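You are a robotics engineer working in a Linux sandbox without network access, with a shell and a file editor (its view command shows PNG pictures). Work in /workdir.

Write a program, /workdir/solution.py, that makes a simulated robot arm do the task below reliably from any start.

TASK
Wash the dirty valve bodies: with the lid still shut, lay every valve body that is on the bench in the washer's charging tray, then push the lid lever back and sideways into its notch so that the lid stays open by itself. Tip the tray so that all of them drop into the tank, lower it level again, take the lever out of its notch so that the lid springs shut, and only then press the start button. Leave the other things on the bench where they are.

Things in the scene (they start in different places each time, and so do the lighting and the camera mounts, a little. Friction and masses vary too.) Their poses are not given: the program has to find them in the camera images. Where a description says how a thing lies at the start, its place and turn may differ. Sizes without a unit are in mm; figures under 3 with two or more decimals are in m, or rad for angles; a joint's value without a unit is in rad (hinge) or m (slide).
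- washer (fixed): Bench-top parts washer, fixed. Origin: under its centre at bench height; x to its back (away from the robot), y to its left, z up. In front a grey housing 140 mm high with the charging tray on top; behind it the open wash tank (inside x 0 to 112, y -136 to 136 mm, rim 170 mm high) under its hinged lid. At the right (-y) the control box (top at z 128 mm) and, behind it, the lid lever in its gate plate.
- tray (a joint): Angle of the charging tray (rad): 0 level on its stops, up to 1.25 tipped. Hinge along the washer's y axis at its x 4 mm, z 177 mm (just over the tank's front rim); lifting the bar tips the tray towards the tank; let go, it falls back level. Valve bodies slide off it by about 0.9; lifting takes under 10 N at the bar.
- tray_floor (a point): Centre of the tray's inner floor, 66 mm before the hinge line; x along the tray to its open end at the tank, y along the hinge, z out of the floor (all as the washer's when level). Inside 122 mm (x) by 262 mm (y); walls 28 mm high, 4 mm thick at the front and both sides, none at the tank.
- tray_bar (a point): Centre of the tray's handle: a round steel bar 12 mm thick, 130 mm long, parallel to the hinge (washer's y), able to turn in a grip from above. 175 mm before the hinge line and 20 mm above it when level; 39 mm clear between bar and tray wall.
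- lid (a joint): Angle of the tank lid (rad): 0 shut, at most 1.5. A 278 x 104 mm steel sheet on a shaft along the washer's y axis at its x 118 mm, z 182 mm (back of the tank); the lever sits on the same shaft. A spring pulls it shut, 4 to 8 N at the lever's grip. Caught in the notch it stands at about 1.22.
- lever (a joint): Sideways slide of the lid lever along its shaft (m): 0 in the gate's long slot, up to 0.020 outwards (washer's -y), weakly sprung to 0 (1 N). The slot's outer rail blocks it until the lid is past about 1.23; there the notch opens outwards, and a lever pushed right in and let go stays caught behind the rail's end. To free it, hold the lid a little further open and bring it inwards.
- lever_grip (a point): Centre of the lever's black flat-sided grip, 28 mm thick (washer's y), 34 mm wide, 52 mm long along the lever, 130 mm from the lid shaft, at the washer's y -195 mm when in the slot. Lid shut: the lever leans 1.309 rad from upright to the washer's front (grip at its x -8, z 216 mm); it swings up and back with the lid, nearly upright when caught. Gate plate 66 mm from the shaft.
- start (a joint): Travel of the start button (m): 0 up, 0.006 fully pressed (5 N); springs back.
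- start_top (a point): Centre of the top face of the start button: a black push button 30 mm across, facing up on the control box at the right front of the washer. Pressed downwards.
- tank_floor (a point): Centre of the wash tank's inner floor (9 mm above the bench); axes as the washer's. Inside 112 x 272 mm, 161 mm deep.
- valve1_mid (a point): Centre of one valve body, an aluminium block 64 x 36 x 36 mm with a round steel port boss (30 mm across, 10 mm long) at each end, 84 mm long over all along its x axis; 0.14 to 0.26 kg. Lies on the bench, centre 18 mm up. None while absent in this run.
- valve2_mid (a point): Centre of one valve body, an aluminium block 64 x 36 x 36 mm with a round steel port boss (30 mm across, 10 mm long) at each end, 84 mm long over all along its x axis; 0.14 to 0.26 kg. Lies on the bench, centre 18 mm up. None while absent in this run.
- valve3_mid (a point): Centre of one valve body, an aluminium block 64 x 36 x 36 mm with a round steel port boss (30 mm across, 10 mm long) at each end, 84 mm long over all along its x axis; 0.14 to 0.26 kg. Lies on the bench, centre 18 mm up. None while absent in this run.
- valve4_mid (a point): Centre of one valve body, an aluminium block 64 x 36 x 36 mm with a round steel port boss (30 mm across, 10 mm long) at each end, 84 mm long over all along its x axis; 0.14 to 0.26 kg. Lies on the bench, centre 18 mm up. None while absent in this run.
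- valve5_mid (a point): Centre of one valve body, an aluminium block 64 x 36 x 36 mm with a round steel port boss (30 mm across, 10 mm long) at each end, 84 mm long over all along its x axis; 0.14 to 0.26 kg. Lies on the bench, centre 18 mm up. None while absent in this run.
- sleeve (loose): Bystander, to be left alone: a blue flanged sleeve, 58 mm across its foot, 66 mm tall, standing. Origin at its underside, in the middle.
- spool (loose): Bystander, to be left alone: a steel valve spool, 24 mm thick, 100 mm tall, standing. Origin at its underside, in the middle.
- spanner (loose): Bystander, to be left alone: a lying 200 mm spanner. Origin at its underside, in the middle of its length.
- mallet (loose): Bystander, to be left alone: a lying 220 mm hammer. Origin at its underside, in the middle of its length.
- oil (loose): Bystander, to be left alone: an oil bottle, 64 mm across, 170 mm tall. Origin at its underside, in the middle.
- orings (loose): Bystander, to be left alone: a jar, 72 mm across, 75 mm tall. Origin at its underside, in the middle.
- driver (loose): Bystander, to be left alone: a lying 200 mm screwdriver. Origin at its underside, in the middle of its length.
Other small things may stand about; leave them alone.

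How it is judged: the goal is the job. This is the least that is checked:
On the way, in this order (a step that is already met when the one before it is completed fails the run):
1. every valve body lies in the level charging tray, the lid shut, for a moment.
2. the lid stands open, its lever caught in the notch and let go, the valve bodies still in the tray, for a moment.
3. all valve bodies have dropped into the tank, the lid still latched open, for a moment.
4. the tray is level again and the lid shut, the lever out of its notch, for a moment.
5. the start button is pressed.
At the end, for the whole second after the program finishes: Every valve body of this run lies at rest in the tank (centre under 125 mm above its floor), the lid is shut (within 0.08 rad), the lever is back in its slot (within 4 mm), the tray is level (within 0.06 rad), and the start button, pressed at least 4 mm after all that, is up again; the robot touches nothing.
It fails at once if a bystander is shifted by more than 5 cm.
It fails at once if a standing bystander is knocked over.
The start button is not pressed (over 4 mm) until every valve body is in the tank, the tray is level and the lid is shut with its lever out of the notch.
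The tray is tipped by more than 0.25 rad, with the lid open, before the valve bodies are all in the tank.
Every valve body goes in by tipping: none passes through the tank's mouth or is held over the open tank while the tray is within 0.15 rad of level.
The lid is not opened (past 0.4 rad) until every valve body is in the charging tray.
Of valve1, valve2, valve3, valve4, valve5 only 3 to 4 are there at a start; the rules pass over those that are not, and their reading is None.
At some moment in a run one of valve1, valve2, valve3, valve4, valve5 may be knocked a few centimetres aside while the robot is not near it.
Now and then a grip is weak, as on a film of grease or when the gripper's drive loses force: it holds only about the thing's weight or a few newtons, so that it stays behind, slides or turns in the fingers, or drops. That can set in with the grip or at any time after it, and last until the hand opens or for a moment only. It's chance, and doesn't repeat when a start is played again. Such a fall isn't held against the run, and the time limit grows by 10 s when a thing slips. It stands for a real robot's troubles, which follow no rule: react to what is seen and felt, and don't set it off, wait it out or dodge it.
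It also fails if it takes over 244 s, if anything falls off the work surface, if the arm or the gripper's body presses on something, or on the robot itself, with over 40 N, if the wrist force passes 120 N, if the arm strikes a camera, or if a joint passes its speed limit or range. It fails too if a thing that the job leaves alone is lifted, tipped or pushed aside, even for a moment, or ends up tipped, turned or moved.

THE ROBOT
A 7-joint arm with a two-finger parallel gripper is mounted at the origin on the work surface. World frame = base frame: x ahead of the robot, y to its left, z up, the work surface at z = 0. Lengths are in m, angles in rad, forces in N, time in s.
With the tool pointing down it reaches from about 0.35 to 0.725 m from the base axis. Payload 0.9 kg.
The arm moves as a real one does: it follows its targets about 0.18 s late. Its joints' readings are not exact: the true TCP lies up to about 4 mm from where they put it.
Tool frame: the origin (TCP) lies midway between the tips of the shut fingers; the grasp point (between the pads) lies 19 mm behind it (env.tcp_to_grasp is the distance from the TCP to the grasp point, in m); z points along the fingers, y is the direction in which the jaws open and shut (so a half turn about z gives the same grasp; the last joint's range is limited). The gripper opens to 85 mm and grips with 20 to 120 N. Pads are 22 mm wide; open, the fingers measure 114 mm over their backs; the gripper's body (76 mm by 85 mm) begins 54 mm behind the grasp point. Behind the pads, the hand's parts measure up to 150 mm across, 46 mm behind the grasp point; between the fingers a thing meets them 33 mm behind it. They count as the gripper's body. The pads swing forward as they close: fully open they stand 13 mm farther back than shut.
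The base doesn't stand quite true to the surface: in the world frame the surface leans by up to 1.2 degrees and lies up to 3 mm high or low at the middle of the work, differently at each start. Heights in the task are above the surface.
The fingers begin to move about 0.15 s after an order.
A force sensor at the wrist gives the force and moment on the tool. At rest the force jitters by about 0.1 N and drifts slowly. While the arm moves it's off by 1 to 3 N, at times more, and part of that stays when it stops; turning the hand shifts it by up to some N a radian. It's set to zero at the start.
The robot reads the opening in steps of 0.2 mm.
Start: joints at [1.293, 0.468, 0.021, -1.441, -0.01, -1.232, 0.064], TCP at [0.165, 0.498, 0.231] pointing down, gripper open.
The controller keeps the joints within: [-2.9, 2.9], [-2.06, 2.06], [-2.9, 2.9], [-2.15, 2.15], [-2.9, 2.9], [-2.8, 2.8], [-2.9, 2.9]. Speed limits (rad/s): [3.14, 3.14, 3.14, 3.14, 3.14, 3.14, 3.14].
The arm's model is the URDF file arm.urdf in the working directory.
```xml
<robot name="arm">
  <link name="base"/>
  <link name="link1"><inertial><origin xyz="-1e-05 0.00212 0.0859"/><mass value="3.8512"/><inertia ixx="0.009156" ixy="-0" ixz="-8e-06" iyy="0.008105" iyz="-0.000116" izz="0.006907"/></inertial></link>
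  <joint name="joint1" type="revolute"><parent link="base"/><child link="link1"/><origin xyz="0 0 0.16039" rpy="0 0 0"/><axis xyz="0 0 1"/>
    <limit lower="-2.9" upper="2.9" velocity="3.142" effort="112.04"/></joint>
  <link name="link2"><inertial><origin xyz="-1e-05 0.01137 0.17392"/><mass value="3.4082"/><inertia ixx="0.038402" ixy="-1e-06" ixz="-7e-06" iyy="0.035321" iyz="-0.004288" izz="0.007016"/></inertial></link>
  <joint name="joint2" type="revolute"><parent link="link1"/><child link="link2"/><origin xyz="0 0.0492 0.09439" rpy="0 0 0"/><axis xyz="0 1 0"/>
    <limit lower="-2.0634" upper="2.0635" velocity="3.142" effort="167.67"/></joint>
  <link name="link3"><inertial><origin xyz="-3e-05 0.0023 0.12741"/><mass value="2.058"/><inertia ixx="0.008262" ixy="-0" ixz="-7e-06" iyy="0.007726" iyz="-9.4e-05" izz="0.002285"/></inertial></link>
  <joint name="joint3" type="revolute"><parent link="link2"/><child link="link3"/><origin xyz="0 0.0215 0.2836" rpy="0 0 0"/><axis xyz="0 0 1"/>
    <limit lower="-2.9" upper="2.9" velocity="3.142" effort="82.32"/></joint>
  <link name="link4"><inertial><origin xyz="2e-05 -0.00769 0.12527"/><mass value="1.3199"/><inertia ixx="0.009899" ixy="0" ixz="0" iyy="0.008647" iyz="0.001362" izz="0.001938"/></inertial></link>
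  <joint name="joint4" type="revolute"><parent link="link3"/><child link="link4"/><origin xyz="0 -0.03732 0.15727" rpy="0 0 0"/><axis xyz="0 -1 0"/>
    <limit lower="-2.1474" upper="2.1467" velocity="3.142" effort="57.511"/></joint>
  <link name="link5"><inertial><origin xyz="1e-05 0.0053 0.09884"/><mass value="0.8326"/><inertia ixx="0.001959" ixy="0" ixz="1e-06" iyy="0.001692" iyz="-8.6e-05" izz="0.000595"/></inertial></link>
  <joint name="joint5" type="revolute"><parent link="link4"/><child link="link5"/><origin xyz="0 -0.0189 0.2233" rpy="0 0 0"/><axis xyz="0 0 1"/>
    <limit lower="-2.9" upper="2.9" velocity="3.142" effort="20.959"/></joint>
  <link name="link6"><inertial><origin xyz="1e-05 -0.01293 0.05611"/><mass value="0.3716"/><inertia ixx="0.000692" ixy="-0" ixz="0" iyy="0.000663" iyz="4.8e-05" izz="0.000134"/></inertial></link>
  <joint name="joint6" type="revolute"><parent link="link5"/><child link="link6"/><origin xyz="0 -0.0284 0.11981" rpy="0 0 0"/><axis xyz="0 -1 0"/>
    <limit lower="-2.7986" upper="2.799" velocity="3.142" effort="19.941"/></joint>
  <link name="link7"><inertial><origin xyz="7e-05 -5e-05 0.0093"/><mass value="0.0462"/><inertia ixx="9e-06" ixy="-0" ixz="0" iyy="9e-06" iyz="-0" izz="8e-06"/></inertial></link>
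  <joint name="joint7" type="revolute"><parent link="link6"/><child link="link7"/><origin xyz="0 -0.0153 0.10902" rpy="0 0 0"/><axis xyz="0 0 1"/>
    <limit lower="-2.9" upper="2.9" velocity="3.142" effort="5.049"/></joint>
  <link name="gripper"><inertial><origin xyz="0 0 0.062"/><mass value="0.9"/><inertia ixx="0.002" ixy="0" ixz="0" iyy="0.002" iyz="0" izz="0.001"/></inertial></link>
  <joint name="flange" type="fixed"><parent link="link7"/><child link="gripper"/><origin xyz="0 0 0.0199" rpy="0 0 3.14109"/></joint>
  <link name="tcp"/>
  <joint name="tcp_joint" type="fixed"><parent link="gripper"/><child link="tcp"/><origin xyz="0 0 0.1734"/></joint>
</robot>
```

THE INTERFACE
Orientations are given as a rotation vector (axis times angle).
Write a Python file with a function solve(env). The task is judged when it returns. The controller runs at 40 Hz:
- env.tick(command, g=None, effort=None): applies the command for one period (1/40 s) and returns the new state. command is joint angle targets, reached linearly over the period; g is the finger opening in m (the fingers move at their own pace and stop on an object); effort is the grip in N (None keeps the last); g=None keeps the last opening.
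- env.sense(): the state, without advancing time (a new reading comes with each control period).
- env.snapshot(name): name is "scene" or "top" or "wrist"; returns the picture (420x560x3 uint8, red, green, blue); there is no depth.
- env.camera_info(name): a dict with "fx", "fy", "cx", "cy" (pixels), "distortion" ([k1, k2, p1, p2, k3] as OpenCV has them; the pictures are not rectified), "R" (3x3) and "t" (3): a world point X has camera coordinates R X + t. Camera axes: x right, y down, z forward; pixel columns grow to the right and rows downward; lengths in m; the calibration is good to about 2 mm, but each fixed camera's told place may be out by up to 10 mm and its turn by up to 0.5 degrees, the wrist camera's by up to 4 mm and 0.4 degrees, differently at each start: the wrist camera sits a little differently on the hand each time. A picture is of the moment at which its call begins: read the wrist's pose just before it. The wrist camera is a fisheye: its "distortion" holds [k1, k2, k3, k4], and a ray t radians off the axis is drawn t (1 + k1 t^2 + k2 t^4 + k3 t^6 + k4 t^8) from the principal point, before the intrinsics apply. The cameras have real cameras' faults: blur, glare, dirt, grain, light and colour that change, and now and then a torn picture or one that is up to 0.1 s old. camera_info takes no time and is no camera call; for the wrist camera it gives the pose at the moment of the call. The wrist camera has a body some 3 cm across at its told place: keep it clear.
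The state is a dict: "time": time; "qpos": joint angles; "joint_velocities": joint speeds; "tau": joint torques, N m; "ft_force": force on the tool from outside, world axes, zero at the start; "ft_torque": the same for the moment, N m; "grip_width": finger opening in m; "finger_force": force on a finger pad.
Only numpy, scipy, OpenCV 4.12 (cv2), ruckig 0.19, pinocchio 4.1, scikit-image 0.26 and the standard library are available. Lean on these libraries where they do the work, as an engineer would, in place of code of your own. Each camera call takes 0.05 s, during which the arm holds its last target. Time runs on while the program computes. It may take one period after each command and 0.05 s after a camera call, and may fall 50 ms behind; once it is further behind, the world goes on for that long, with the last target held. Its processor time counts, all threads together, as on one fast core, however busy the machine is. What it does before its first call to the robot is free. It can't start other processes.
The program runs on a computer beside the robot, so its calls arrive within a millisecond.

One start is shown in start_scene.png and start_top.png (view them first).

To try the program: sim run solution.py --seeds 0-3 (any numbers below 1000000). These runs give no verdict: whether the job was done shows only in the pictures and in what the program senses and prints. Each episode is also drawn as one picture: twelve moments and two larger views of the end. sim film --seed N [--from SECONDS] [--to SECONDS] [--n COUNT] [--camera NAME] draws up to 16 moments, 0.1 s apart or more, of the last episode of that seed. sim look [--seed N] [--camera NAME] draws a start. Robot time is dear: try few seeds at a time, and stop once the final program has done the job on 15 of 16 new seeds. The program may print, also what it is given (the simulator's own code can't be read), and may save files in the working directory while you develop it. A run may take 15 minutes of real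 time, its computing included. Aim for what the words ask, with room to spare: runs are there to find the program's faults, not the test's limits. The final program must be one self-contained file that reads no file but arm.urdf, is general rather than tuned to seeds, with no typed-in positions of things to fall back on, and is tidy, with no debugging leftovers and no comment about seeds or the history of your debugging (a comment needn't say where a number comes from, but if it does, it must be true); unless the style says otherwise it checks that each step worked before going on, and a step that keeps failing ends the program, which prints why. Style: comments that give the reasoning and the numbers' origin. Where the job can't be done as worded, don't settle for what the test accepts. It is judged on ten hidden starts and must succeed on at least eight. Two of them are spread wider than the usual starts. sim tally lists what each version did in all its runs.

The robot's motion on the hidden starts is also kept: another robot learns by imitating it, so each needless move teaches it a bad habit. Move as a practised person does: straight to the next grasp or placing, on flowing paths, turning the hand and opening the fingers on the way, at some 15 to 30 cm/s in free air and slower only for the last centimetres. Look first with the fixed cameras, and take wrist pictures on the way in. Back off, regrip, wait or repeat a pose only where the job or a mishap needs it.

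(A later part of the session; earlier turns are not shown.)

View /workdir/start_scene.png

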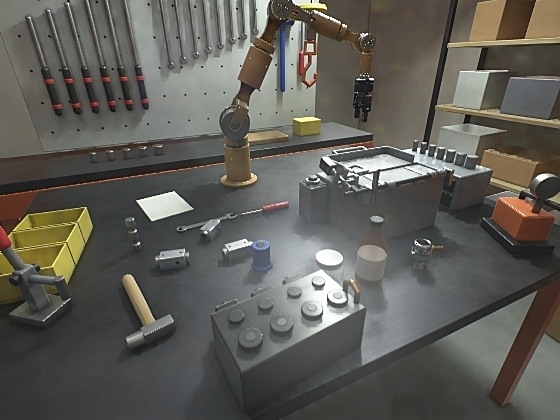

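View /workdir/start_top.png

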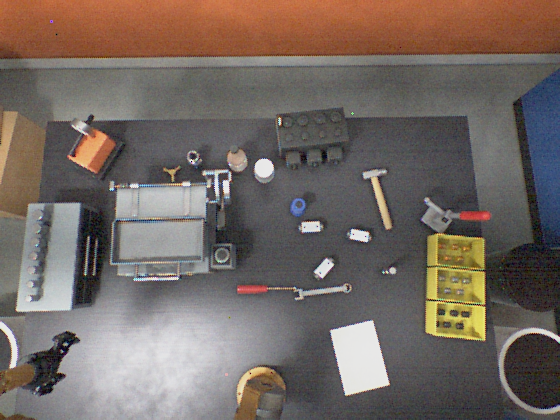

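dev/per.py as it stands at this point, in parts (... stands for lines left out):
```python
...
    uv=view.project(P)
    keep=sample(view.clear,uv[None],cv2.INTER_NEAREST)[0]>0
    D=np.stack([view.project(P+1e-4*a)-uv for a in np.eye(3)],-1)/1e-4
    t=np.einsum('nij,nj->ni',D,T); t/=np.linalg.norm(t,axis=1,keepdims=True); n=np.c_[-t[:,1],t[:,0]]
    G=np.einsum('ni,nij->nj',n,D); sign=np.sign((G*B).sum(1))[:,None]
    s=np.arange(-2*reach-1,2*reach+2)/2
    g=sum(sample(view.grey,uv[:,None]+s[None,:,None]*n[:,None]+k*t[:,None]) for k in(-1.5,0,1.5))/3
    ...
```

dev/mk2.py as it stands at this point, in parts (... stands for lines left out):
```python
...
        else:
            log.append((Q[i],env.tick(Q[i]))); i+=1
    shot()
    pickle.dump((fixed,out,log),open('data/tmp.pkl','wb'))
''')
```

```bash
cd /workdir; cat > solution.py <<'E'
"""Wash the valve bodies: load the tray, latch the lid, tip, shut the lid, press start.

The fixed cameras give a first idea of where things are. Wrist pictures taken in passing
refine it, so the hand never stops just to look. Touch and sight check every step.

Lengths are in m unless a table says mm. A hand pose is (x, y, z, yaw, pitch, roll) of the TCP.
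With pitch and roll 0 the fingers point down, the camera sits on the side that yaw points to
and the jaws open across it. Pitch swings the fingertips towards the camera's side, roll to
the left of it.
"""
import itertools
from collections import deque, namedtuple

import cv2
import numpy as np
import pinocchio as pin
from scipy.spatial.transform import Rotation

MM = 1e-3
DT = 1 / 40
X, Y, Z = np.eye(3)
ATTEMPTS = 4                    # tries at one step before the program gives up

# The washer in its own frame. From the task's description:
TRAY_HINGE = np.array([4, 0, 177]) * MM
TRAY_BAR = np.array([-175, 0, 20]) * MM         # from the hinge, tray level
LID_SHAFT = np.array([118, -195, 182]) * MM     # where the lever sits on it, in its slot
LEVER_LENGTH = 0.130
LEVER_LEAN = 1.309
LID_CAUGHT = 1.22
NOTCH_DEPTH = 0.020
# Measured in wrist pictures:
TRAY_FLOOR = np.array([-62, 0, 179]) * MM
BUTTON = np.array([-105, -181.5, 146]) * MM

VALVE_WIDTH = 0.036
# Four valves lie side by side, lengthwise to the tank. This pitch shares the tray's 262 mm so
# that a 14.5 mm finger fits beside each. The far slot is filled first: none is carried over another.
SLOTS = (0.0885, 0.0295, -0.0295, -0.0885)

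TCP_TO_GRASP = 0.019
TCP_TO_WRIST = 0.3023           # to the axis of joint 6, from the URDF
SHOULDER = np.array([0, 0, 0.2548])
REACH = (0.405, 0.772)          # shoulder to wrist, a little inside the elbow's range
FREE_SPEED = 0.28               # m/s
TURN_SPEED = 1.3                # rad/s


class Failure(Exception):
    """A step that cannot be completed; ends the program."""


# ---------------------------------------------------------------------------------- geometry

def turn(rotvec):
    return Rotation.from_rotvec(rotvec).as_matrix()


def wrap(angle, period=2 * np.pi):
    return (angle + period / 2) % period - period / 2


def ease(s):
    s = np.clip(s, 0, 1)
    return s * s * (3 - 2 * s)


def unit(v):
    return v / np.linalg.norm(v)


class Frame:
    """A rigid placement in the world."""

    def __init__(self, origin, axes):
        self.origin, self.axes = np.asarray(origin, float), axes
        self.yaw = np.arctan2(axes[1, 0], axes[0, 0])

    def world(self, points):
        return np.asarray(points) @ self.axes.T + self.origin

    def local(self, points):
        return (np.asarray(points) - self.origin) @ self.axes


DOWN = np.diag([1.0, -1.0, -1.0])


def tool_axes(poses):
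    return Rotation.from_euler("ZYX", poses[..., 3:] * [1, -1, 1]).as_matrix() @ DOWN


def shifted(pose, offset):
    return np.concatenate([pose[..., :3] + offset, pose[..., 3:]], axis=-1)


def backed(pose, distance):
    """The pose drawn back along its own fingers."""
    return shifted(pose, -distance * tool_axes(pose)[..., 2])


def pad_setback(opening):
    """How far the fingertips stand behind the TCP: they swing on a link, 13 mm when fully open."""
    return 0.0572 - np.sqrt(0.0575 ** 2 - (opening / 2 - 0.0057) ** 2)


def holding(point, opening, yaw, pitch=0.0):
    """The pose that puts the middle of the pads on a point."""
    return backed(np.r_[point, yaw, pitch, 0], pad_setback(opening) - TCP_TO_GRASP)


# ------------------------------------------------------------------------------ keeping clear

def hand_spheres(opening, valve_at=None):
    """The hand, its camera and the wrist as spheres (x, y, z, radius) in the tool frame.

    The sizes follow the task's description of the gripper and pictures of the arm.
    """
    half, back = opening / 2 / MM, pad_setback(opening) / MM
    finger = [(half + 5, back + 5, 5), (half + 7, back + 16, 7), (half + 8, back + 28, 8),
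              (half + 15, back + 41, 9), (half + 25, back + 51, 8), (half / 2 + 42, back + 74, 8),
              (60, 100, 9)]
    spheres = [(x, side * y, -z, r) for y, z, r in finger for side in (1, -1) for x in (6, -6)]
    spheres += [(x, y, -z, 25) for x in (14, -14) for y in (18, -18) for z in (95, 125, 155)]
    spheres += [(0, 0, -z, 28) for z in (195, 225, 255)] + [(0, 0, -302, 48), (77, 13.5, -143, 22)]
    if valve_at is not None:
        spheres += [(*(valve_at / MM + x * X), 24) for x in (-24, 0, 24)]
    return np.array(spheres) * MM


# Boxes round the washer's parts (low corner, high corner; mm), measured in wrist pictures.
WASHER_BOXES = [((-158, -141, 0), (0, 160, 141)),           # housing
                ((-4, -141, 0), (128, 160, 191)),           # tank and shut lid
                ((-127, -135, 140), (0, 135, 215)),         # tray with its load
                ((-177, -65, 188), (-127, 65, 204)),        # bar
                ((-143, -213, 0), (-68, -140, 130)),        # control box
                ((-128, -204, 130), (-82, -159, 147)),      # button
                ((46, -228, 176), (134, -140, 257))]        # gate plate
SHUT_BOXES = [((-38, -210, 192), (50, -180, 240))]          # lever
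OPEN_BOXES = [((86, -230, 250), (126, -196, 340)),          # lever
              ((78, -140, 180), (124, 140, 284))]           # lid


def box_distance(points, low, high):
    outside = np.abs(points - (low + high) / 2) - (high - low) / 2
    return np.linalg.norm(np.maximum(outside, 0), axis=-1) + np.minimum(outside.max(axis=-1), 0)


class Obstacles:
    """The washer's boxes, and upright cylinders (x, y, radius, height) for things on the bench."""

    def __init__(self, washer, lid_open, cylinders=()):
        self.washer = washer
        self.boxes = np.array(WASHER_BOXES + (OPEN_BOXES if lid_open else SHUT_BOXES)) * MM
        self.cylinders = np.reshape(cylinders, (-1, 4))

    def clearance(self, poses, spheres):
        """The least gap to anything, for each pose."""
        centres = poses[:, None, :3] + spheres[:, :3] @ tool_axes(poses).transpose(0, 2, 1)
        local = self.washer.local(centres)
        gaps = [box_distance(local, low, high) for low, high in self.boxes]
        for x, y, radius, height in self.cylinders:
            out = np.hypot(centres[..., 0] - x, centres[..., 1] - y) - radius
            up = centres[..., 2] - height
            gaps.append(np.hypot(np.maximum(out, 0), np.maximum(up, 0))
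                        + np.minimum(np.maximum(out, up), 0))
        return (np.min(gaps, axis=0) - spheres[:, 3]).min(axis=1)


def overreach(poses):
    """How far each pose lies outside the arm's reach; 0 inside."""
    span = np.linalg.norm(backed(poses, TCP_TO_WRIST)[..., :3] - SHOULDER, axis=-1)
    return np.maximum(0, np.maximum(REACH[0] - span, span - REACH[1]))


def plan_path(start, goal, obstacles, spheres, leave, enter, heading=None, via=None):
    """The shortest clear one of a family of smooth arcs, as a dense list of poses.

    The hand leaves and enters along its fingers, by `leave` and `enter` metres, and turns on
    the arc between. `heading` is the direction of a hand that is already under way; `via` is
    a point that the first half of the arc bends towards.
    """
    first, last = backed(start, leave), backed(goal, enter)
    out = -tool_axes(start)[:, 2] if heading is None else heading
    into = -tool_axes(goal)[:, 2]
    aside = -obstacles.washer.axes[:, 1]
    s = np.linspace(0, 1, 25)[:, None]
    basis = np.hstack([(1 - s) ** 3, 3 * s * (1 - s) ** 2, 3 * s * s * (1 - s), s ** 3])
    span = np.linalg.norm(last[:3] - first[:3])
    rises = [rise for rise in (0.025, 0.05, 0.1, 0.16, 0.24, 0.33, 0.42) if rise > span / 9]
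    arcs = []
    for up, down, swing in itertools.product(rises, rises, (0, 0.07, 0.15)):
        # Only a low end can be under the lever and need to swing out from the washer.
        bends = [first[:3] + up * out + swing * aside * (first[2] < 0.15) if via is None else via,
                 last[:3] + down * into + swing * aside * (last[2] < 0.15)]
        arcs.append(basis @ [first[:3], *bends, last[:3]])
    arcs = np.unique(arcs, axis=0)
    arcs = arcs[np.argsort(np.linalg.norm(np.diff(arcs, axis=1), axis=2).sum(axis=1))]
    ends = obstacles.clearance(np.array([first, last]), spheres)
    # 25 mm to spare on the way, tapering to what there is at the two ends.
    wanted = np.minimum(0.025, np.minimum(ends[0] + 0.08 * s, ends[1] + 0.08 * (1 - s)) - 0.002)[:, 0]
    best, least = None, np.inf
    for arc, (begin, end) in itertools.product(arcs, ((0.05, 0.9), (0.35, 0.95), (0.02, 0.6))):
        poses = np.hstack([arc, first[3:] + (last[3:] - first[3:]) * ease((s - begin) / (end - begin))])
        if arc[:, 2].min() < min(first[2], last[2]) - 0.01 or overreach(poses).max() > least:
            continue
        lack = max((wanted - obstacles.clearance(poses, spheres)).max(), 0) + overreach(poses).max()
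        if lack < least:
            best, least = poses, lack
        if lack == 0:
            break
    if least > 0.02:
        raise Failure("there is no clear path for the hand")
    return np.vstack([start, best, goal])


# ------------------------------------------------------------------------------------ the arm

class Arm:
    """Streams a route of hand poses, one per control period, through a smoothing window.

    The route can be replaced or bent while the hand is under way: the window keeps the
    speed continuous.
    """

    WINDOW = np.hanning(15)[1:-1] / np.hanning(15).sum()

    def __init__(self, env):
        self.env = env
        self.model = pin.buildModelFromUrdf("arm.urdf")
        self.data = self.model.createData()
        self.tcp = self.model.getFrameId("tcp")
        self.state = env.sense()
        self.joints = np.array(self.state["qpos"])
        self.opening, self.effort = self.state["grip_width"], 40
        self.forces = deque([self.state["ft_force"]], maxlen=3)
        self.hold(self.measured_pose())

    def _forward(self, joints):
        pin.framesForwardKinematics(self.model, self.data, np.asarray(joints))
        placement = self.data.oMf[self.tcp]
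        return placement.translation.copy(), placement.rotation.copy()

    def _inverse(self, pose):
        """Damped least squares from the last target; the spare freedom keeps the elbow up."""
        joints, axes = self.joints.copy(), tool_axes(pose)
        for _ in range(3):
            position, now = self._forward(joints)
            error = np.r_[pose[:3] - position, pin.log3(axes @ now.T)]
            jac = pin.computeFrameJacobian(self.model, self.data, joints, self.tcp,
                                           pin.LOCAL_WORLD_ALIGNED)
            inverse = jac.T @ np.linalg.inv(jac @ jac.T + 1e-4 * np.eye(6))
            elbow = -0.02 * joints[2] * np.eye(7)[2]
            joints += inverse @ (error - jac @ elbow) + elbow
        move = joints - self.joints
        joints = self.joints + move / max(1, np.abs(move).max() / (2.9 * DT))
        return np.clip(joints, self.model.lowerPositionLimit + 0.03, self.model.upperPositionLimit - 0.03)

    def hand(self):
        return Frame(*self._forward(self.state["qpos"]))

    def measured_pose(self):
        hand, joints = self.hand(), self.state["qpos"]
        yaw, pitch, roll = Rotation.from_matrix(hand.axes @ DOWN).as_euler("ZYX")
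        about = joints[0] - joints[6]           # picks the full turn that the wrist is really in
        return np.r_[hand.origin, about + wrap(yaw - about), -pitch, roll]

    @property
    def force(self):
        return np.mean(self.forces, axis=0)

    @property
    def width(self):
        return self.state["grip_width"]

    @property
    def lead(self):
        """The newest pose taken from the route; a new route starts here."""
        return self.recent[-1]

    @property
    def busy(self):
        return len(self.route) > 0 or not np.allclose(self.recent[0], self.lead, atol=1e-5)

    def heading(self):
        move = self.lead[:3] - self.recent[-3][:3]
        return unit(move) if np.linalg.norm(move) > 0.003 else None

    def hold(self, pose):
        self.route = np.empty((0, 6))
        self.recent = deque([pose] * len(self.WINDOW), maxlen=len(self.WINDOW))

    def halt(self):
        """Stop on a contact: the targets run ahead of the arm, so go back to where it really is."""
        self.hold(self.measured_pose())

    def give(self, offset):
        """Move the whole remaining motion aside."""
        self.route = shifted(self.route, offset)
        self.recent.extend([shifted(pose, offset) for pose in self.recent])

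    def follow(self, poses, speed=FREE_SPEED, ends=(0.08, 0.05), append=False):
        """Set the route through the poses, slower over the first and last centimetres."""
        poses = np.vstack([self.route[-1] if append and len(self.route) else self.lead, poses])
        knots = np.linspace(0, len(poses) - 1, 10 * len(poses) - 9)
        poses = np.stack([np.interp(knots, np.arange(len(poses)), c) for c in poses.T], axis=1)
        moves = np.diff(poses, axis=0)
        lengths = np.linalg.norm(moves[:, :3], axis=1)
        done = np.cumsum(lengths) - lengths / 2
        speeds = np.minimum(speed, np.minimum(ends[0] + 4 * done, ends[1] + 2.5 * (lengths.sum() - done)))
        spans = np.maximum(lengths / speeds, np.linalg.norm(moves[:, 3:], axis=1) / TURN_SPEED)
        clock = np.r_[0, np.cumsum(spans + 1e-9)]
        ticks = np.linspace(0, clock[-1], int(clock[-1] / DT) + 2)[1:]
        route = np.stack([np.interp(ticks, clock, c) for c in poses.T], axis=1)
        self.route = np.vstack([self.route, route]) if append else route

    def bend(self, change):
        """Move the route's end by `change`, most of it early so that the last stretch stays straight."""
        if len(self.route) < 20:
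            self.route = np.vstack([self.route, [self.route[-1] if len(self.route) else self.lead] * 3])
        ramp = np.arange(1, len(self.route) + 1) / max(3, len(self.route) - 20)
        self.route = self.route + np.outer(np.minimum(ramp, 1), change)

    def _advance(self):
        self.recent.append(self.route[0] if len(self.route) else self.lead)
        self.route = self.route[1:]

    def step(self):
        self._advance()
        self.joints = self._inverse(self.WINDOW @ np.array(self.recent))
        self.state = self.env.tick(self.joints, g=self.opening, effort=self.effort)
        self.forces.append(self.state["ft_force"])

    def wait(self, seconds):
        for _ in range(round(seconds / DT)):
            self.step()

    def finish(self, stop=lambda: False, settle=0.0):
        """Run the route out, and `settle` seconds more; False if `stop` came true first."""
        spare = round(settle / DT)
        while self.busy or spare > 0:
            spare -= not self.busy
            self.step()
            if stop():
                return False
        return True

    def snapshot(self, camera):
        """A picture and its calibration, taken without a hitch in the motion.

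        The arm holds its target for the picture's two periods. The target is sent one period
        early and picked up one late, which the arm's lag irons out.
        """
        self._advance()
        self.step()
        info = self.env.camera_info(camera)
        hand = self.hand()
        picture = self.env.snapshot(camera)
        self._advance()
        return picture, info, hand

    def grip(self, effort):
        """Shut the fingers and return the width at which they stop."""
        self.opening, self.effort = 0.0, effort
        self.wait(0.25)
        widths = deque([self.width], maxlen=4)
        for _ in range(40):
            self.step()
            widths.append(self.width)
            if len(widths) == 4 and np.ptp(widths) < 0.0005:
                break
        return self.width

    def release(self, opening):
        """Open the fingers and wait until they are off the thing they held."""
        free = min(self.width + 0.005, opening - 0.001)
        self.opening = opening
        for _ in range(30):
            self.step()
            if self.width > free:
                break


# ----------------------------------------------------------------------------------- pictures

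def sample(image, pixels):
    return cv2.remap(image, pixels.astype(np.float32), None, cv2.INTER_LINEAR)


class View:
    """One picture with its camera; `clear` marks the pixels that show the scene."""

    def __init__(self, picture, info, time, fisheye):
        self.colour, self.time, self.fisheye = picture, time, fisheye
        grey = cv2.cvtColor(picture, cv2.COLOR_RGB2GRAY).astype(np.float32)
        self.grey = cv2.GaussianBlur(grey, (0, 0), 0.7)
        self.axes = np.array(info["R"])
        self.centre = -self.axes.T @ info["t"]
        self.focal = np.array([info["fx"], info["fy"]])
        self.middle = np.array([info["cx"], info["cy"]])
        self.distortion = np.array(info["distortion"])
        self.clear = np.pad(np.ones(np.subtract(grey.shape, 6), np.uint8), 3)

    def project(self, points):
        c = (points - self.centre) @ self.axes.T
        if self.fisheye:
            off = np.hypot(c[..., 0], c[..., 1]) + 1e-9
            angle = np.arctan2(off, c[..., 2])
            flat = c[..., :2] * (angle * np.polyval(np.r_[self.distortion[::-1], 1], angle ** 2) / off)[..., None]
        else:
            flat = c[..., :2] / np.maximum(c[..., 2:], 1e-3)
        return flat * self.focal + self.middle

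    def hide_spheres(self, centres, radii):
        sizes = self.focal[0] * radii / np.linalg.norm(centres - self.centre, axis=1)
        for pixel, size in zip(self.project(centres), sizes):
            cv2.circle(self.clear, tuple(pixel.astype(int)), int(size) + 4, 0, -1)

    def clear_of(self, obstacles):
        """`clear` without the pixels that the washer covers."""
        mask = self.clear.copy()
        lattice = np.array(list(itertools.product(np.linspace(0, 1, 4), repeat=3)))
        for low, high in obstacles.boxes:
            pixels = self.project(obstacles.washer.world(low + lattice * (high - low)))
            cv2.fillConvexPoly(mask, cv2.convexHull(pixels.astype(np.int32)), 0)
        return mask


def grid(x_range, y_range, z, cell):
    xs, ys = np.meshgrid(np.arange(*x_range, cell), np.arange(*y_range, cell))
    return np.dstack([xs, ys, np.full(xs.shape, z)])


class EdgeMap:
    """Which way an image gets brighter, as near-unit vectors: the same in any light."""

    BORDER = 60

    def __init__(self, image):
        dx, dy = cv2.Sobel(image, cv2.CV_32F, 1, 0) / 8, cv2.Sobel(image, cv2.CV_32F, 0, 1) / 8
        size = np.hypot(dx, dy) + 3             # slopes under 3 grey levels a cell are grain
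        self.shape = image.shape
        self.dx, self.dy = np.pad(dx / size, self.BORDER), np.pad(dy / size, self.BORDER)

    def towards(self, angle):
        return float(np.cos(angle)) * self.dx + float(np.sin(angle)) * self.dy

    def mean(self, field, offsets):
        """For every cell, the mean of a field over a template's offsets (x, y in cells)."""
        rows, columns = self.shape
        corners = np.rint(offsets).astype(int) + self.BORDER
        return sum(field[j:j + rows, i:i + columns] for i, j in corners) / len(corners)


def peaks(scores, size, least):
    """(row, column) of the local maxima above `least`, best first."""
    found = np.argwhere((scores == cv2.dilate(scores, np.ones((size, size)))) & (scores > least))
    return sorted(map(tuple, found), key=lambda cell: -scores[cell])


# -------------------------------------------------------------------------------- edge models
# A model is rows of (point, direction of the edge, side that is brighter or 0 if either may be).

EITHER = np.zeros(3)


def line(start, end, bright, step=8):
    start, end = np.array(start, float), np.array(end, float)
    count = max(1, round(np.linalg.norm(end - start) / step))
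    points = start + np.outer((np.arange(count) + 0.5) / count, end - start)
    return np.hstack([points * MM, np.tile(np.r_[unit(end - start), bright], (count, 1))])


def ring(centre, radius, bright_outside):
    angles = np.arange(16) * np.pi / 8
    out = np.stack([np.cos(angles), np.sin(angles), 0 * angles], axis=1)
    return np.hstack([(centre + radius * out) * MM, np.cross(Z, out), out if bright_outside else -out])


def mirrored(*lines):
    half = np.vstack(lines)
    return np.vstack([half, half * np.tile([1, -1, 1], 3)])


# In mm, as the edges show in wrist pictures: the described sizes, adjusted by a joint fit to
# pictures of the washer in many places.
TRAY_EDGES = np.vstack([
    line((-126.5, -135, 205.5), (-126.5, 135, 205.5), X),       # front wall
    line((-120.5, -131, 206), (-120.5, 131, 206), -X),
    line((-1.5, -125, 180), (-1.5, 125, 180), -X),              # open end of the floor
    line((-174, -60, 200), (-174, 60, 200), X),                 # bar
    line((-166, -55, 200), (-166, 55, 200), -X),
    mirrored(line((-127, 135.5, 203), (-1, 135.5, 203), -Y, 6),     # side walls
             line((-123, 129, 199), (-1, 129, 199), Y, 6),
             line((-170, 65, 194), (-135, 65, 194), -Y, 6),         # the bar's arms
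             line((-163, 58, 193), (-135, 58, 193), Y, 6))])
LID_EDGES = np.vstack([
    line((105, -139, 179), (105, 139, 179), -X, 12),
    line((7, -130, 185), (7, 130, 185), X, 12),
    mirrored(line((14, 139, 174), (105, 139, 174), -Y, 6))])
WASHER_EDGES = np.vstack([
    TRAY_EDGES, LID_EDGES,
    line((-141, -210, 130), (-141, -150, 130), X, 6),           # control box
    line((-140, -212, 125), (-75, -212, 125), Y, 6),
    ring(np.array([-105, -181.5, 139]), 22.5, False),           # the button's bright collar
    ring(np.array([-105, -181.5, 141]), 14.5, True),
    line((-26, -206, 233), (20, -206, 221), EITHER, 6),         # lever grip
    line((-26, -181, 232), (20, -181, 220), EITHER, 6)])
# The outline of the fully open pads in the tool frame, placed so that it fits on average.
PAD_EDGES = mirrored(line((-12, 42.6, -17), (10, 42.6, -17), EITHER, 3),
                     line((-12, 42.6, -17), (-12, 42.6, -45), EITHER, 4),
                     line((10, 42.6, -17), (10, 49.6, -17), EITHER, 2),
                     line((10, 49.6, -17), (10, 49.6, -29), EITHER, 4))
# A valve's top face.
VALVE_EDGES = np.vstack([mirrored(line((-31, 18, 0), (31, 18, 0), -Y, 5)),
                         line((33, -17, 0), (33, 17, 0), -X, 5), line((-33, -17, 0), (-33, 17, 0), X, 5)])


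def edge_profiles(view, frame, edges, reach):
    """Edge strength (0 to 1) across each visible model point, in half pixels to +-reach, and
    how many pixels the point moves that way when the frame shifts or turns."""
    points = frame.world(edges[:, :3])
    pixels = view.project(points)
    motion = np.stack([view.project(points + 1e-4 * axis) - pixels for axis in (X, Y, Z)], axis=-1) / 1e-4
    along = np.einsum("nij,nj->ni", motion, edges[:, 3:6] @ frame.axes.T)
    along /= np.linalg.norm(along, axis=1, keepdims=True)
    across = along[:, ::-1] * [-1, 1]
    gain = np.einsum("ni,nij->nj", across, motion)
    sign = np.sign((gain * (edges[:, 6:] @ frame.axes.T)).sum(axis=1, keepdims=True))
    scan = pixels[:, None] + np.arange(-reach - 0.5, reach + 1, 0.5)[:, None] * across[:, None]
    grey = np.mean([sample(view.grey, scan + k * along[:, None]) for k in (-1.5, 0, 1.5)], axis=0)
    slope = grey[:, 2:] - grey[:, :-2]
    slope = np.where(sign == 0, np.abs(slope), np.maximum(slope * sign, 0))
    strength = slope ** 2 / (slope ** 2 + np.maximum(0.6 * slope.max(axis=1, keepdims=True), 4) ** 2)
    seen = sample(view.clear, pixels[None])[0] > 0
    return strength[seen], np.hstack([gain, np.cross(points - frame.origin, gain)])[seen]


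def fit_edges(views, frame, edges, reaches, freedom):
    """Move a frame until its edges lie on the pictures' edges; returns it and the match (0 to 0.7).

    Each point is drawn to the edges within a window that narrows step by step, so a wrong edge
    nearby does not trap the fit. `freedom` is the expected size of the three shifts and turns.
    """
    for reach in reaches:
        strength, jac = map(np.vstack, zip(*[edge_profiles(v, frame, edges, reach) for v in views]))
        if len(strength) < len(edges) / 3:
            return frame, 0.0
        offsets = np.linspace(-reach, reach, strength.shape[1])
        move = np.zeros(6)
        for window in np.r_[np.geomspace(reach / 2, 0.8, 7), 0.8, 0.8]:
            pull = strength * np.exp(-0.5 * ((offsets - (jac @ move)[:, None]) / window) ** 2)
            mass = pull.sum(axis=1) + 1e-9
            weight = mass / (mass + window / 2) / (1 + window ** 2)
            move = np.linalg.solve(jac.T * weight @ jac + np.diag(np.power(freedom, -2.0)),
                                   jac.T @ (weight * (pull @ offsets) / mass))
        frame = Frame(frame.origin + move[:3], turn(move[3:]) @ frame.axes)
    landed = np.clip(np.rint(2 * (jac @ move + reach)).astype(int), 0, len(offsets) - 1)
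    return frame, strength[np.arange(len(strength)), landed].mean()


FLAT = (0.01, 0.01, 1e-5, 1e-5, 1e-5, 0.03)         # slides and turns on the bench
LEVEL = (0.01, 0.01, 0.005, 1e-3, 1e-3, 0.02)       # its height is free too
LEANING = (0.01, 0.01, 0.005, 0.004, 0.004, 0.02)   # and it leans with the bench


# ------------------------------------------------------------------------------ finding things

def find_washer(top, others):
    """Search the top picture for the washer's outline; the other cameras help to choose."""
    cell = 0.004
    cells = grid((0.2, 0.9), (-0.6, 0.7), 0.195, cell)
    edges = EdgeMap(cv2.GaussianBlur(sample(top.grey, top.project(cells)), (0, 0), 0.7))
    # Here the thin walls are a pixel wide, so only an edge's direction counts, not its bright side.
    lengthwise = np.abs(WASHER_EDGES[:, 3]) > 0.9
    crosswise = np.abs(WASHER_EDGES[:, 4]) > 0.9
    yaws = np.arange(-0.6, 0.61, 0.04)
    scores = []
    for yaw in yaws:
        field = cv2.GaussianBlur(edges.towards(yaw) ** 2 - edges.towards(yaw + np.pi / 2) ** 2, (0, 0), 0.8)
        offsets = (WASHER_EDGES[:, :3] @ turn(yaw * Z).T)[:, :2] / cell
        scores.append(edges.mean(field, offsets[crosswise][::2]) - edges.mean(field, offsets[lengthwise][::2]))
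    best, best_yaw = np.max(scores, axis=0) / 2, yaws[np.argmax(scores, axis=0)]
    guesses = []
    for at in peaks(best, 5, 0.1)[:8]:
        frame = Frame(cells[at] * [1, 1, 0], turn(best_yaw[at] * Z))
        frame, match = fit_edges([top], frame, WASHER_EDGES, (3,), FLAT)
        match += sum(fit_edges([view], frame, WASHER_EDGES, (7,), FLAT)[1] for view in others)
        guesses.append((match + 2 * best[at], frame))
    if not guesses:
        raise Failure("the washer is not to be seen")
    return max(guesses, key=lambda guess: guess[0])[1]


CELL = 0.003
VALVE_SCORE = 0.74      # in trial pictures valves scored 0.76 to 0.9, other things seldom over 0.7


def valve_scores(view, cells):
    """For each cell of a level plane, how well a valve's bright top fits there, and its best yaw.

    The score is the geometric mean over six stretches of the outline, so all must show. An end
    may show at the block or at the boss.
    """
    edges = EdgeMap(sample(view.grey, view.project(cells)))
    yaws = np.arange(18) * np.pi / 18
    scores = []
    for yaw in yaws:
        to_cells = turn(yaw * Z)[:2, :2].T * MM / CELL
        along, across = edges.towards(yaw), edges.towards(yaw + np.pi / 2)
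        product = 1
        for end in (1, -1):
            for side in (1, -1):
                flank = [(end * x, side * 18.5) for x in (4, 11, 18, 25)]
                product = product * np.maximum(-side * edges.mean(across, flank @ to_cells), 0)
            block, boss = ([(end * x, y) for y in (-12, -4, 4, 12)] @ to_cells for x in (34, 41))
            ends = np.maximum(-end * edges.mean(along, block), -end * edges.mean(along, boss))
            product = product * np.maximum(ends, 0)
        scores.append(product)
    return np.max(scores, axis=0) ** (1 / 6), yaws[np.argmax(scores, axis=0)]


Sighting = namedtuple("Sighting", "camera top yaw error time")


def sight_valves(view, cells, scores, yaws):
    """The peaks of `valve_scores`, each refined to a fraction of a pixel."""
    sightings = []
    for at in peaks(scores, 13, VALVE_SCORE):
        frame = Frame(cells[at], turn(yaws[at] * Z))
        frame, _ = fit_edges([view], frame, VALVE_EDGES, (3,), (0.003, 0.003, 1e-5, 1e-5, 1e-5, 0.1))
        # The wrist camera's error grows with distance; a fixed one may be 10 mm and 0.5 degrees out.
        distance = np.linalg.norm(frame.origin - view.centre)
        error = 0.0005 + 0.02 * distance ** 2 + 0.002 * distance if view.fisheye else 0.012
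        sightings.append(Sighting(view.centre, frame.origin, frame.yaw, error, view.time))
    return sightings


class Valve:
    """A valve on the bench: the middle of its top face and its yaw, from all its sightings."""

    def __init__(self, sighting):
        self.sightings, self.belief = [], 0
        self.add(sighting)

    def add(self, sighting):
        """Cross the lines of sight that agree. Old ones fade, in case the valve was knocked;
        a stale picture's line misses the others and is outvoted."""
        self.sightings = self.sightings[-13:] + [sighting]
        self.belief = min(self.belief + 1, 5)
        cameras, tops, yaws, errors, times = map(np.array, zip(*self.sightings))
        rays = (tops - cameras) / np.linalg.norm(tops - cameras, axis=1, keepdims=True)
        off_ray = np.eye(3) - rays[:, :, None] * rays[:, None]
        trust = np.exp((times - times[-1]) / 2.5) / errors ** 2

        def agreement(point, slack):
            misses = np.linalg.norm(np.einsum("nij,nj->ni", off_ray, point - tops), axis=1)
            return np.exp(-0.5 * (misses / (2 * errors + slack)) ** 2)

        top = max(tops, key=lambda point: (np.sqrt(trust) * agreement(point, 0.003)).sum())
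        bench = np.outer(Z, Z) / 0.006 ** 2     # the bench's lean and offset leave 6 mm of doubt
        for slack in (0.004, 0.002, 0.001):
            weights = trust * agreement(top, slack)
            pulls = weights[:, None, None] * off_ray
            top = np.linalg.solve(pulls.sum(axis=0) + bench,
                                  np.einsum("nij,nj->i", pulls, tops) + bench @ tops[-1])
        self.top, self.yaw = top, np.angle((weights * np.exp(2j * yaws)).sum()) / 2
        self.error = weights.sum() ** -0.5


class Bench:
    """What lies and stands beside the washer, kept up to date from every picture."""

    def __init__(self, washer):
        self.cells = grid((0.22, 0.87), (-0.66, washer.origin[1]), VALVE_WIDTH + 0.004, CELL)
        self.in_reach = np.hypot(self.cells[..., 0], self.cells[..., 1]) < 0.78
        self.tracks = []
        self.evidence = {kind: np.zeros(self.cells.shape[:2], np.float32) for kind in ("sleeve", "spool", "jar")}
        self.looks = {kind: np.full(self.cells.shape[:2], 2, np.float32) for kind in self.evidence}

    @property
    def valves(self):
        """Those seen in at least two pictures more than they were missed in."""
        return [valve for valve in self.tracks if valve.belief >= 2]

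    def look_for_valves(self, view, clear):
        pixels = view.project(self.cells)
        shown = sample(clear, pixels)
        scores, yaws = valve_scores(view, self.cells)
        sightings = sight_valves(view, self.cells, scores * shown * self.in_reach, yaws)
        missed = list(self.tracks)
        pairs = [(np.linalg.norm(v.top[:2] - s.top[:2]), i, v) for v in self.tracks for i, s in enumerate(sightings)]
        fresh = set(range(len(sightings)))
        for distance, i, valve in sorted(pairs, key=lambda pair: pair[0]):
            if distance < 0.055 and i in fresh and valve in missed:
                valve.add(sightings[i])
                fresh.remove(i)
                missed.remove(valve)
        for valve in missed:
            # A miss counts only where the place is in plain sight, near, and not lost in glare.
            near = np.linalg.norm(self.cells[..., :2] - valve.top[:2], axis=-1) < 0.045
            plain = near.any() and shown[near].all() and sample(view.grey, pixels[near][None]).mean() < 190
            close = np.linalg.norm(valve.top - view.centre) < 0.55 or not view.fisheye
            if plain and close and scores[near].max() < VALVE_SCORE - 0.1:
                valve.belief -= 1
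        self.tracks = [v for v in self.tracks if v.belief > 0] + [Valve(sightings[i]) for i in fresh]

    def look_for_bystanders(self, view, clear):
        """Score each standing thing's top at its own height; only the true place agrees in all views."""
        angles = np.arange(16) * np.pi / 8
        for kind, height, radius in (("sleeve", 0.066, 0.022), ("spool", 0.1, 0.012), ("jar", 0.08, 0.033)):
            points = self.cells + (height - VALVE_WIDTH) * Z
            pixels = view.project(points)
            if kind == "sleeve":
                # Blue both at the top and at the foot, and bluer than its surroundings.
                blue = view.colour.astype(np.float32) @ np.float32([-0.5, -0.5, 1])
                score = 1
                for flat in (sample(blue, pixels), sample(blue, view.project(points - 0.06 * Z))):
                    flat = np.clip((flat - cv2.blur(flat, (61, 61))) / 25, 0, 1)
                    score = score * cv2.GaussianBlur(flat, (0, 0), 0.6 * radius / CELL)
            else:
                edges = EdgeMap(sample(view.grey, pixels))
                rim = [-edges.mean(float(np.cos(a)) * edges.dx + float(np.sin(a)) * edges.dy,
                                   [np.array([np.cos(a), np.sin(a)]) * radius / CELL]) for a in angles]
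                score = np.maximum(np.mean(rim, axis=0), 0) ** 2
                if not view.fisheye:            # a fixed camera's told place is some cells out
                    score = cv2.GaussianBlur(cv2.dilate(score, np.ones((7, 7))), (0, 0), 1.5)
            weight = 1 / ((points - view.centre) ** 2).sum(axis=-1) if view.fisheye else 2
            weight = weight * sample(clear, pixels)
            self.evidence[kind] += weight * score
            self.looks[kind] += weight

    def cylinders(self, but=None):
        """Everything on the bench except one valve, as (x, y, radius, top) cylinders."""
        def places(kind, count):
            scores = self.evidence[kind] / self.looks[kind]
            for valve in self.valves:
                scores[np.linalg.norm(self.cells[..., :2] - valve.top[:2], axis=-1) < 0.04] = 0
            return [self.cells[at][:2] for at in peaks(scores, 15, 0.2)[:count]]

        found = [(*p, r, h) for p in places("sleeve", 1) for r, h in ((0.024, 0.07), (0.03, 0.015))]
        found += [(*p, 0.014, 0.104) for p in places("spool", 2)]
        # The jar's lid and the bottle's shoulder look alike, so both count as bottles.
        found += [(*p, r, h) for p in places("jar", 2) for r, h in ((0.037, 0.1), (0.02, 0.175))]
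        for valve in self.valves:
            if valve is not but:
                found += [(*(valve.top + x * turn(valve.yaw * Z)[:, 0])[:2], 0.02, valve.top[2])
                          for x in (-0.024, 0, 0.024)]
        return np.reshape(found, (-1, 4))


# ------------------------------------------------------------------------------ taking a valve

class Grasp:
    """A way to take a valve across its width: which end the camera faces, the hand's lean and
    how far from the middle. A rolled hand rolls the valve into line as the pads shut."""

    def __init__(self, yaw, pitch, roll, along):
        self.yaw, self.pitch, self.roll = yaw, pitch, roll
        self.opening = VALVE_WIDTH * (np.cos(roll) + abs(np.sin(roll))) + (0.014 if roll == 0 else 0.011)
        # Reach 8 mm past the valve's middle, less if the lowest pad corner would near the bench.
        drop = (self.opening / 2 + 0.008) * abs(np.sin(roll)) + 0.011 * abs(np.sin(pitch))
        depth = min(0.008, pad_setback(self.opening) + (0.012 - drop) / np.cos(roll) / np.cos(pitch))
        self.valve_at = np.array([along * np.cos(pitch), 0, along * np.sin(pitch) - depth])

    def pose(self, valve):
        pose = np.r_[valve.top - VALVE_WIDTH / 2 * Z, self.yaw + wrap(valve.yaw - self.yaw, np.pi),
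                     self.pitch, self.roll]
        return shifted(pose, -tool_axes(pose) @ self.valve_at)

    def placing(self, washer, slot):
        pose = np.r_[washer.world(TRAY_FLOOR + slot * Y + VALVE_WIDTH / 2 * Z), washer.yaw, self.pitch, 0]
        return shifted(pose, -tool_axes(pose) @ self.valve_at)


def grasp_cost(grasp, valve, obstacles, slot, base_cost):
    """`base_cost` plus 1 for each 1.5 mm that the way in is tighter than 10 mm."""
    pose = grasp.pose(valve)
    poses = np.array([backed(pose, distance) for distance in (0, 0.02, 0.04, 0.06)])
    gap = obstacles.clearance(poses, hand_spheres(grasp.opening)).min()
    beyond = overreach(np.vstack([poses, grasp.placing(obstacles.washer, slot)])).max()
    return base_cost + (max(0, 0.010 - gap) + 3 * max(0, 0.003 - gap) + 10 * beyond) / 0.0015, gap


def choose_grasp(valve, obstacles, slot, keep=None, pause=lambda: None):
    """The plainest grasp with room round it: (grasp, cost, gap). `keep` is favoured, being under way."""
    bearing = np.arctan2(valve.top[1], valve.top[0])
    options = []
    for flip, pitch, roll, along in itertools.product(
            (0, np.pi), (0, 0.2, -0.2, 0.4, -0.4), (0, 0.1, -0.1, 0.2, -0.2, 0.3, -0.3, 0.4, -0.4), (0, 0.011, -0.011)):
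        yaw = bearing + wrap(valve.yaw + flip - bearing)
        if abs(yaw - bearing) > 2.6:            # joint 7 ends at 2.9
            continue
        cost = 8 * abs(roll) + 5 * abs(pitch) + 70 * abs(along) + abs(yaw - obstacles.washer.yaw)
        if keep is not None:
            cost += 4 * (abs(yaw - keep.yaw) > 1.5) + 0.5 * ((pitch, roll) != (keep.pitch, keep.roll))
        options.append((cost, yaw, pitch, roll, along))
    best = (None, np.inf, 0)
    for count, (cost, *choice) in enumerate(sorted(options), 1):
        if cost >= best[1]:
            break
        grasp = Grasp(*choice)
        cost, gap = grasp_cost(grasp, valve, obstacles, slot, cost)
        if cost < best[1]:
            best = (grasp, cost, gap)
        if count % 25 == 0:
            pause()
    return best


# ------------------------------------------------------------------------------------ the job

class Job:
    def __init__(self, env):
        self.arm = Arm(env)
        self.mount_error = np.zeros(3)
        self.washer_views = []
        self.lid_open = False
        self.loaded = []

    def say(self, text):
        print(f"{self.arm.state['time']:6.1f} s  {text}")

    # ---- looking

    def fixed_view(self, camera, count=1):
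        """The median of several pictures is free of grain and of a torn one."""
        shots = [self.arm.snapshot(camera) for _ in range(count)]
        picture = np.median([shot[0] for shot in shots], axis=0).astype(np.uint8) if count > 1 else shots[0][0]
        view = View(picture, shots[0][1], self.arm.state["time"], False)
        spheres = hand_spheres(self.arm.width)
        view.hide_spheres(shots[-1][2].world(spheres[:, :3]), spheres[:, 3])
        return view

    def wrist_view(self):
        picture, info, hand = self.arm.snapshot("wrist")
        view = View(picture, info, self.arm.state["time"], True)
        view.centre += hand.axes @ self.mount_error
        spheres = hand_spheres(self.arm.width)[:-1]
        view.hide_spheres(hand.world(spheres[:, :3]), spheres[:, 3])
        return view

    def obstacles(self, but=None):
        return Obstacles(self.washer, self.lid_open, self.bench.cylinders(but))

    def look_at_bench(self, view, bystanders=True):
        clear = view.clear_of(Obstacles(self.washer, self.lid_open))
        self.bench.look_for_valves(view, clear)
        if bystanders:
            self.arm.step()
            self.bench.look_for_bystanders(view, clear)
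        self.arm.step()

    def survey(self):
        """Find everything with the fixed cameras, and the wrist camera's true place from the pads."""
        shots = [self.arm.snapshot("wrist") for _ in range(2)]
        hand = shots[0][2]
        views = [View(picture, info, 0, True) for picture, info, _ in shots]
        pads, _ = fit_edges(views, hand, PAD_EDGES, (10, 4), (0.003,) * 3 + (1e-5,) * 3)
        self.mount_error = -hand.local(pads.origin)
        top, scene = self.fixed_view("top", 3), self.fixed_view("scene", 3)
        self.washer = find_washer(top, [scene, self.wrist_view()])
        self.bench = Bench(self.washer)
        for view in (top, scene):
            self.look_at_bench(view)

    def refine_washer(self, view):
        """Fit the washer to the wrist pictures that agree on its place; stale ones do not."""
        if np.linalg.norm(self.washer.local(view.centre)[:2] - TRAY_FLOOR[:2]) > 0.3:
            return
        frame, match = fit_edges([view], self.washer, WASHER_EDGES, (16, 8, 4), LEVEL)
        if match < 0.42:
            return
        self.washer_views.append((view, frame, match))
        origins = np.array([frame.origin for _, frame, _ in self.washer_views])
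        agree = np.linalg.norm(origins[:, None] - origins, axis=2) < 0.006
        best = np.argmax(agree @ [match for _, _, match in self.washer_views])
        views = [entry[0] for entry, same in zip(self.washer_views, agree[best]) if same]
        start = Frame(origins[agree[best]].mean(axis=0), turn(self.washer_views[best][1].yaw * Z))
        self.arm.step()
        self.washer, _ = fit_edges(views[-6:], start, WASHER_EDGES, (4, 3), LEANING)
        self.washer_support = len(views)
        self.arm.step()

    # ---- loading the tray

    def next_valve(self, slot):
        """The valve that is easiest to take; taking it may make room round the others."""
        valves = self.bench.valves or self.bench.tracks
        choices = [(*choose_grasp(v, self.obstacles(v), slot, pause=self.arm.step), v) for v in valves]
        grasp, _, _, valve = min(choices, key=lambda c: c[1] + 3 * np.linalg.norm(c[3].top - self.washer.origin))
        return valve, grasp

    def approach(self, valve, grasp, slot):
        """Fly to a valve, correcting the grasp from pictures on the way; the grasp, or None."""
        arm = self.arm
        first = not self.washer_views
        goal = grasp.pose(valve)
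        # The first flight passes over the tray's front, where the wrist camera sees the whole washer.
        via = self.washer.world([-0.17, 0.1, 0.42]) if first else None
        arm.follow(plan_path(arm.lead, goal, self.obstacles(valve), hand_spheres(0.06),
                             0 if first else 0.045, 0.06, via=via))
        rest = arm.force
        while len(arm.route) > 8:
            if self.washer.local(arm.hand().origin)[2] > 0.23 or arm.width > grasp.opening:
                arm.opening = grasp.opening
            view = self.wrist_view()
            if not self.loaded:
                self.refine_washer(view)
            self.look_at_bench(view)
            if valve not in self.bench.tracks:
                return None
            if len(arm.route) > 25:
                grasp, _, gap = choose_grasp(valve, self.obstacles(valve), slot, grasp, arm.step)
            change, goal = grasp.pose(valve) - goal, grasp.pose(valve)
            if np.abs(change[3:]).max() > 0.5:
                arm.follow(plan_path(arm.lead, goal, self.obstacles(valve), hand_spheres(grasp.opening),
                                     0, 0.06, arm.heading()), ends=(FREE_SPEED, 0.05))
            else:
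                arm.bend(change)
            arm.wait(0.075)
            rest = arm.force
        self.say(f"valve at {valve.top.round(4)} yaw {valve.yaw:.2f} err {valve.error:.4f} grasp {grasp.yaw:.2f} {grasp.pitch} {grasp.roll} {grasp.valve_at.round(3)} gap {gap:.3f}")
        if not arm.finish(lambda: np.linalg.norm(arm.force - rest) > 10, settle=0.05):
            arm.halt()
            self.say("the fingers touched something on the way down")
            return None
        return grasp

    def carry(self, grasp, slot):
        arm = self.arm
        goal = grasp.placing(self.washer, slot)
        above = shifted(goal, 0.045 * Z)
        path = plan_path(arm.lead, above, self.obstacles(), hand_spheres(VALVE_WIDTH, grasp.valve_at), 0.05, 0)
        arm.follow(np.vstack([path, shifted(goal, 0.004 * Z)]), ends=(0.08, 0.03))
        arm.follow([shifted(goal, -0.010 * Z)], speed=0.02, append=True)

        def lost():
            return arm.width < VALVE_WIDTH - 0.008

        if not arm.finish(lambda: lost() or arm.hand().origin[2] < above[2] and len(arm.route) < 45) and lost():
            return False
        rest = arm.force
        touched = not arm.finish(lambda: lost() or (arm.force - rest)[2] > 3, settle=0.2)
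        arm.halt()
        self.say(f"touch {touched} at {arm.hand().origin[2] - goal[2]:.4f} width {arm.width}")
        return not lost()

    def load_tray(self):
        arm = self.arm
        mishaps = 0
        while self.bench.tracks:
            slot = SLOTS[len(self.loaded)]
            valve, grasp = self.next_valve(slot)
            grasp = self.approach(valve, grasp, slot)
            if grasp is not None and abs(arm.grip(60) - VALVE_WIDTH) < 0.004:
                self.bench.tracks.remove(valve)
                if self.carry(grasp, slot):
                    self.loaded.append(slot)
                    arm.opening = VALVE_WIDTH + 0.009
                    for camera in ("top", "scene"):
                        self.look_at_bench(self.fixed_view(camera), False)
                    arm.release(VALVE_WIDTH + 0.009)
                    continue
            raise Failure("mishap")

    # ---- lever, tray and button

    def go(self, goal, opening, leave, enter):
        arm = self.arm
        arm.follow(plan_path(arm.lead, goal, self.obstacles(), hand_spheres(opening), leave, enter))
        while len(arm.route) > 10:
            if np.linalg.norm(arm.hand().origin - arm.route[0][:3]) > 0.05:
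                arm.opening = opening
            self.wrist_view()
            arm.wait(0.2)
        arm.finish(settle=0.05)

    def lever_pose(self, angle, out=0.0):
        lean = LEVER_LEAN - angle
        point = LID_SHAFT + (LEVER_LENGTH + 0.003) * np.array([-np.sin(lean), 0, np.cos(lean)]) - out * Y
        pitch = np.interp(angle, (0, 1.3), self.lever_pitches)
        return backed(holding(self.washer.world(point), 0.028, self.washer.yaw, pitch), 0.003)

    def open_lid(self):
        arm = self.arm
        self.lever_pitches = [0.6, 0.1]
        while overreach(self.lever_pose(0)) > 0 and self.lever_pitches[0] > 0:
            self.lever_pitches[0] -= 0.05
        while overreach(backed(self.lever_pose(1.4, NOTCH_DEPTH), 0.06)) > 0 and self.lever_pitches[1] < 1:
            self.lever_pitches[1] += 0.05
        self.say(f"lever {self.lever_pitches} washer {self.washer.origin} {Rotation.from_matrix(self.washer.axes).as_rotvec()} {self.washer_support}")
        self.go(self.lever_pose(0), 0.05, 0.045, 0.05)
        self.say(f"grip {arm.grip(30)}")
        arm.follow([self.lever_pose(a) for a in np.linspace(0, 1.35, 28)], 0.13)
        arm.follow([self.lever_pose(1.35, NOTCH_DEPTH)], 0.04, append=True)
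        arm.finish(settle=0.2)
        self.say("out")
        arm.follow([self.lever_pose(1.19, NOTCH_DEPTH)], 0.03)
        arm.finish(settle=0.2)
        self.say("caught")
        arm.release(0.05)
        self.lid_open = True

    def bar_pose(self, angle):
        point = self.washer.world(TRAY_HINGE + turn(angle * Y) @ TRAY_BAR)
        return shifted(holding(point, 0.012, self.washer.yaw + np.pi / 2), 0.002 * Z)

    def tip_tray(self):
        arm = self.arm
        self.go(self.bar_pose(0), 0.036, 0.045, 0.04)
        self.say(f"grip {arm.grip(30)}")
        arm.follow([self.bar_pose(a) for a in np.linspace(0, 1.1, 23)], 0.13)
        arm.finish(settle=0.4)
        self.say("tipped")
        self.wrist_view(), self.fixed_view("top"), self.fixed_view("scene")
        arm.follow([self.bar_pose(a) for a in np.linspace(1.1, 0, 23)], 0.16)
        arm.finish(settle=0.1)
        self.wrist_view(), self.fixed_view("top"), self.fixed_view("scene")
        self.say("level")
        arm.release(0.036)

    def shut_lid(self):
        arm = self.arm
        self.go(self.lever_pose(LID_CAUGHT, NOTCH_DEPTH), 0.05, 0.04, 0.045)
        self.say(f"grip {arm.grip(30)}")
        arm.follow([self.lever_pose(1.33, NOTCH_DEPTH), self.lever_pose(1.33)], 0.05)
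        arm.follow([self.lever_pose(a) for a in np.linspace(1.33, 0.02, 28)], 0.15, append=True)
        arm.finish(settle=0.1)
        self.say("shut")
        arm.release(0.05)
        self.lid_open = False

    def press_start(self):
        arm = self.arm
        top = np.r_[self.washer.world(BUTTON), self.washer.yaw, 0, 0.08]
        self.go(shifted(top, 0.01 * Z), 0, 0.045, 0.03)
        rest = arm.force
        arm.follow([shifted(top, -0.02 * Z)], 0.015)
        arm.finish(lambda: (arm.force - rest)[2] > 10)
        arm.halt()
        self.say(f"pressed {arm.hand().origin[2] - top[2]:.4f}")
        arm.wait(0.2)
        arm.follow([backed(top, 0.06)])
        arm.finish(settle=0.2)


def solve(env):
    job = Job(env)
    try:
        job.survey()
        job.load_tray()
        job.open_lid()
        job.tip_tray()
        job.shut_lid()
        job.press_start()
    except Failure as failure:
        job.say(f"stopped: {failure}")
E
cat > dev/rec.py <<'E'


_solve = solve
def solve(env):
    import pickle, time, traceback
    class Rec:
        def __init__(s): s.log=[]; s.pics=[]; s.ci={}; s.tcp_to_grasp=env.tcp_to_grasp; s.t=time.process_time(); s.job=None
        def sense(s): return env.sense()
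        def tick(s,c,g=None,effort=None):
            cpu=time.process_time()-s.t
            r=env.tick(c,g=g,effort=effort); s.log.append((np.array(c),g,r,cpu)); s.t=time.process_time(); return r
        def camera_info(s,n): s.ci[n]=env.camera_info(n); return s.ci[n]
        def snapshot(s,n):
            st=env.sense(); p=env.snapshot(n); s.pics.append((n,st,s.ci[n],p)); s.t=time.process_time(); return p
    r=Rec(); jobs=[]; init=Job.__init__
    def grab(self,e): jobs.append(self); init(self,e)
    Job.__init__=grab
    try: _solve(r)
    except Exception: print(traceback.format_exc())
    j=jobs[0]
    pickle.dump(dict(log=r.log,pics=r.pics,washer=(j.washer.origin,j.washer.axes),mount=j.mount_error,cyl=j.bench.cylinders()),open('data/tmp.pkl','wb'))
E
cat > dev/run.sh <<'E'
#!/bin/bash
cd /workdir; cat solution.py dev/rec.py > dev/recorded.py
for s in "$@"; do sim run dev/recorded.py --seeds $s; mv data/tmp.pkl data/run_$s.pkl; done
E
chmod +x dev/run.sh; time dev/run.sh 3
```

```text
seed 3: stopped at 0.67 s: the program stopped with an error, or used up its computing time (0.67 s)
  peaks (forces smoothed over 0.04 s; joint_speed as a share of its limit): {'wrist_N': 0.09, 'joint_speed': 0.01}
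  printed:
    Traceback (most recent call last):
      File "/workdir/dev/recorded.py", line 1079, in solve
        pickle.dump(dict(log=r.log,pics=r.pics,washer=(j.washer.origin,j.washer.axes),mount=j.mount_error,cyl=j.bench.cylinders()),open('data/tmp.pkl','wb'))
                                                       ^^^^^^^^
    AttributeError: 'Job' object has no attribute 'washer'
    Traceback (most recent call last):
      File "/workdir/dev/recorded.py", line 1076, in solve
        try: _solve(r)
             ~~~~~~^^^
      File "/workdir/dev/recorded.py", line 1051, in solve
        job.survey()
        ~~~~~~~~~~^^
      File "/workdir/dev/recorded.py", line 862, in survey
        self.washer = find_washer(top, [scene, self.wrist_view()])
                      ~~~~~~~~~~~^^^^^^^^^^^^^^^^^^^^^^^^^^^^^^^^^
      File "/workdir/dev/recorded.py", line 582, in find_washer
        scores.append(edges.mean(field, offsets[crosswise][::2]) - edges.mean(field, offsets[lengthwise][::2]))
                                                                   ~~~~~~~~~~^^^^^^^^^^^^^^^^^^^^^^^^^^^^^^^^^
      File "/workdir/dev/recorded.py", line 452, in mean
        return sum(field[j:j + rows, i:i + columns] for i, j in corners) / len(corners)
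               ~~~^^^^^^^^^^^^^^^^^^^^^^^^^^^^^^^^^^^^^^^^^^^^^^^^^^^^^^
    ValueError: operands could not be broadcast together with shapes (325,175) (0,175) 
seed 3 drawn, picture: /workdir/pics/film_15_3.png
1 run
mv: cannot stat 'data/tmp.pkl': No such file or directory

real	0m5.159s
user	0m0.033s
sys	0m0.005s
```

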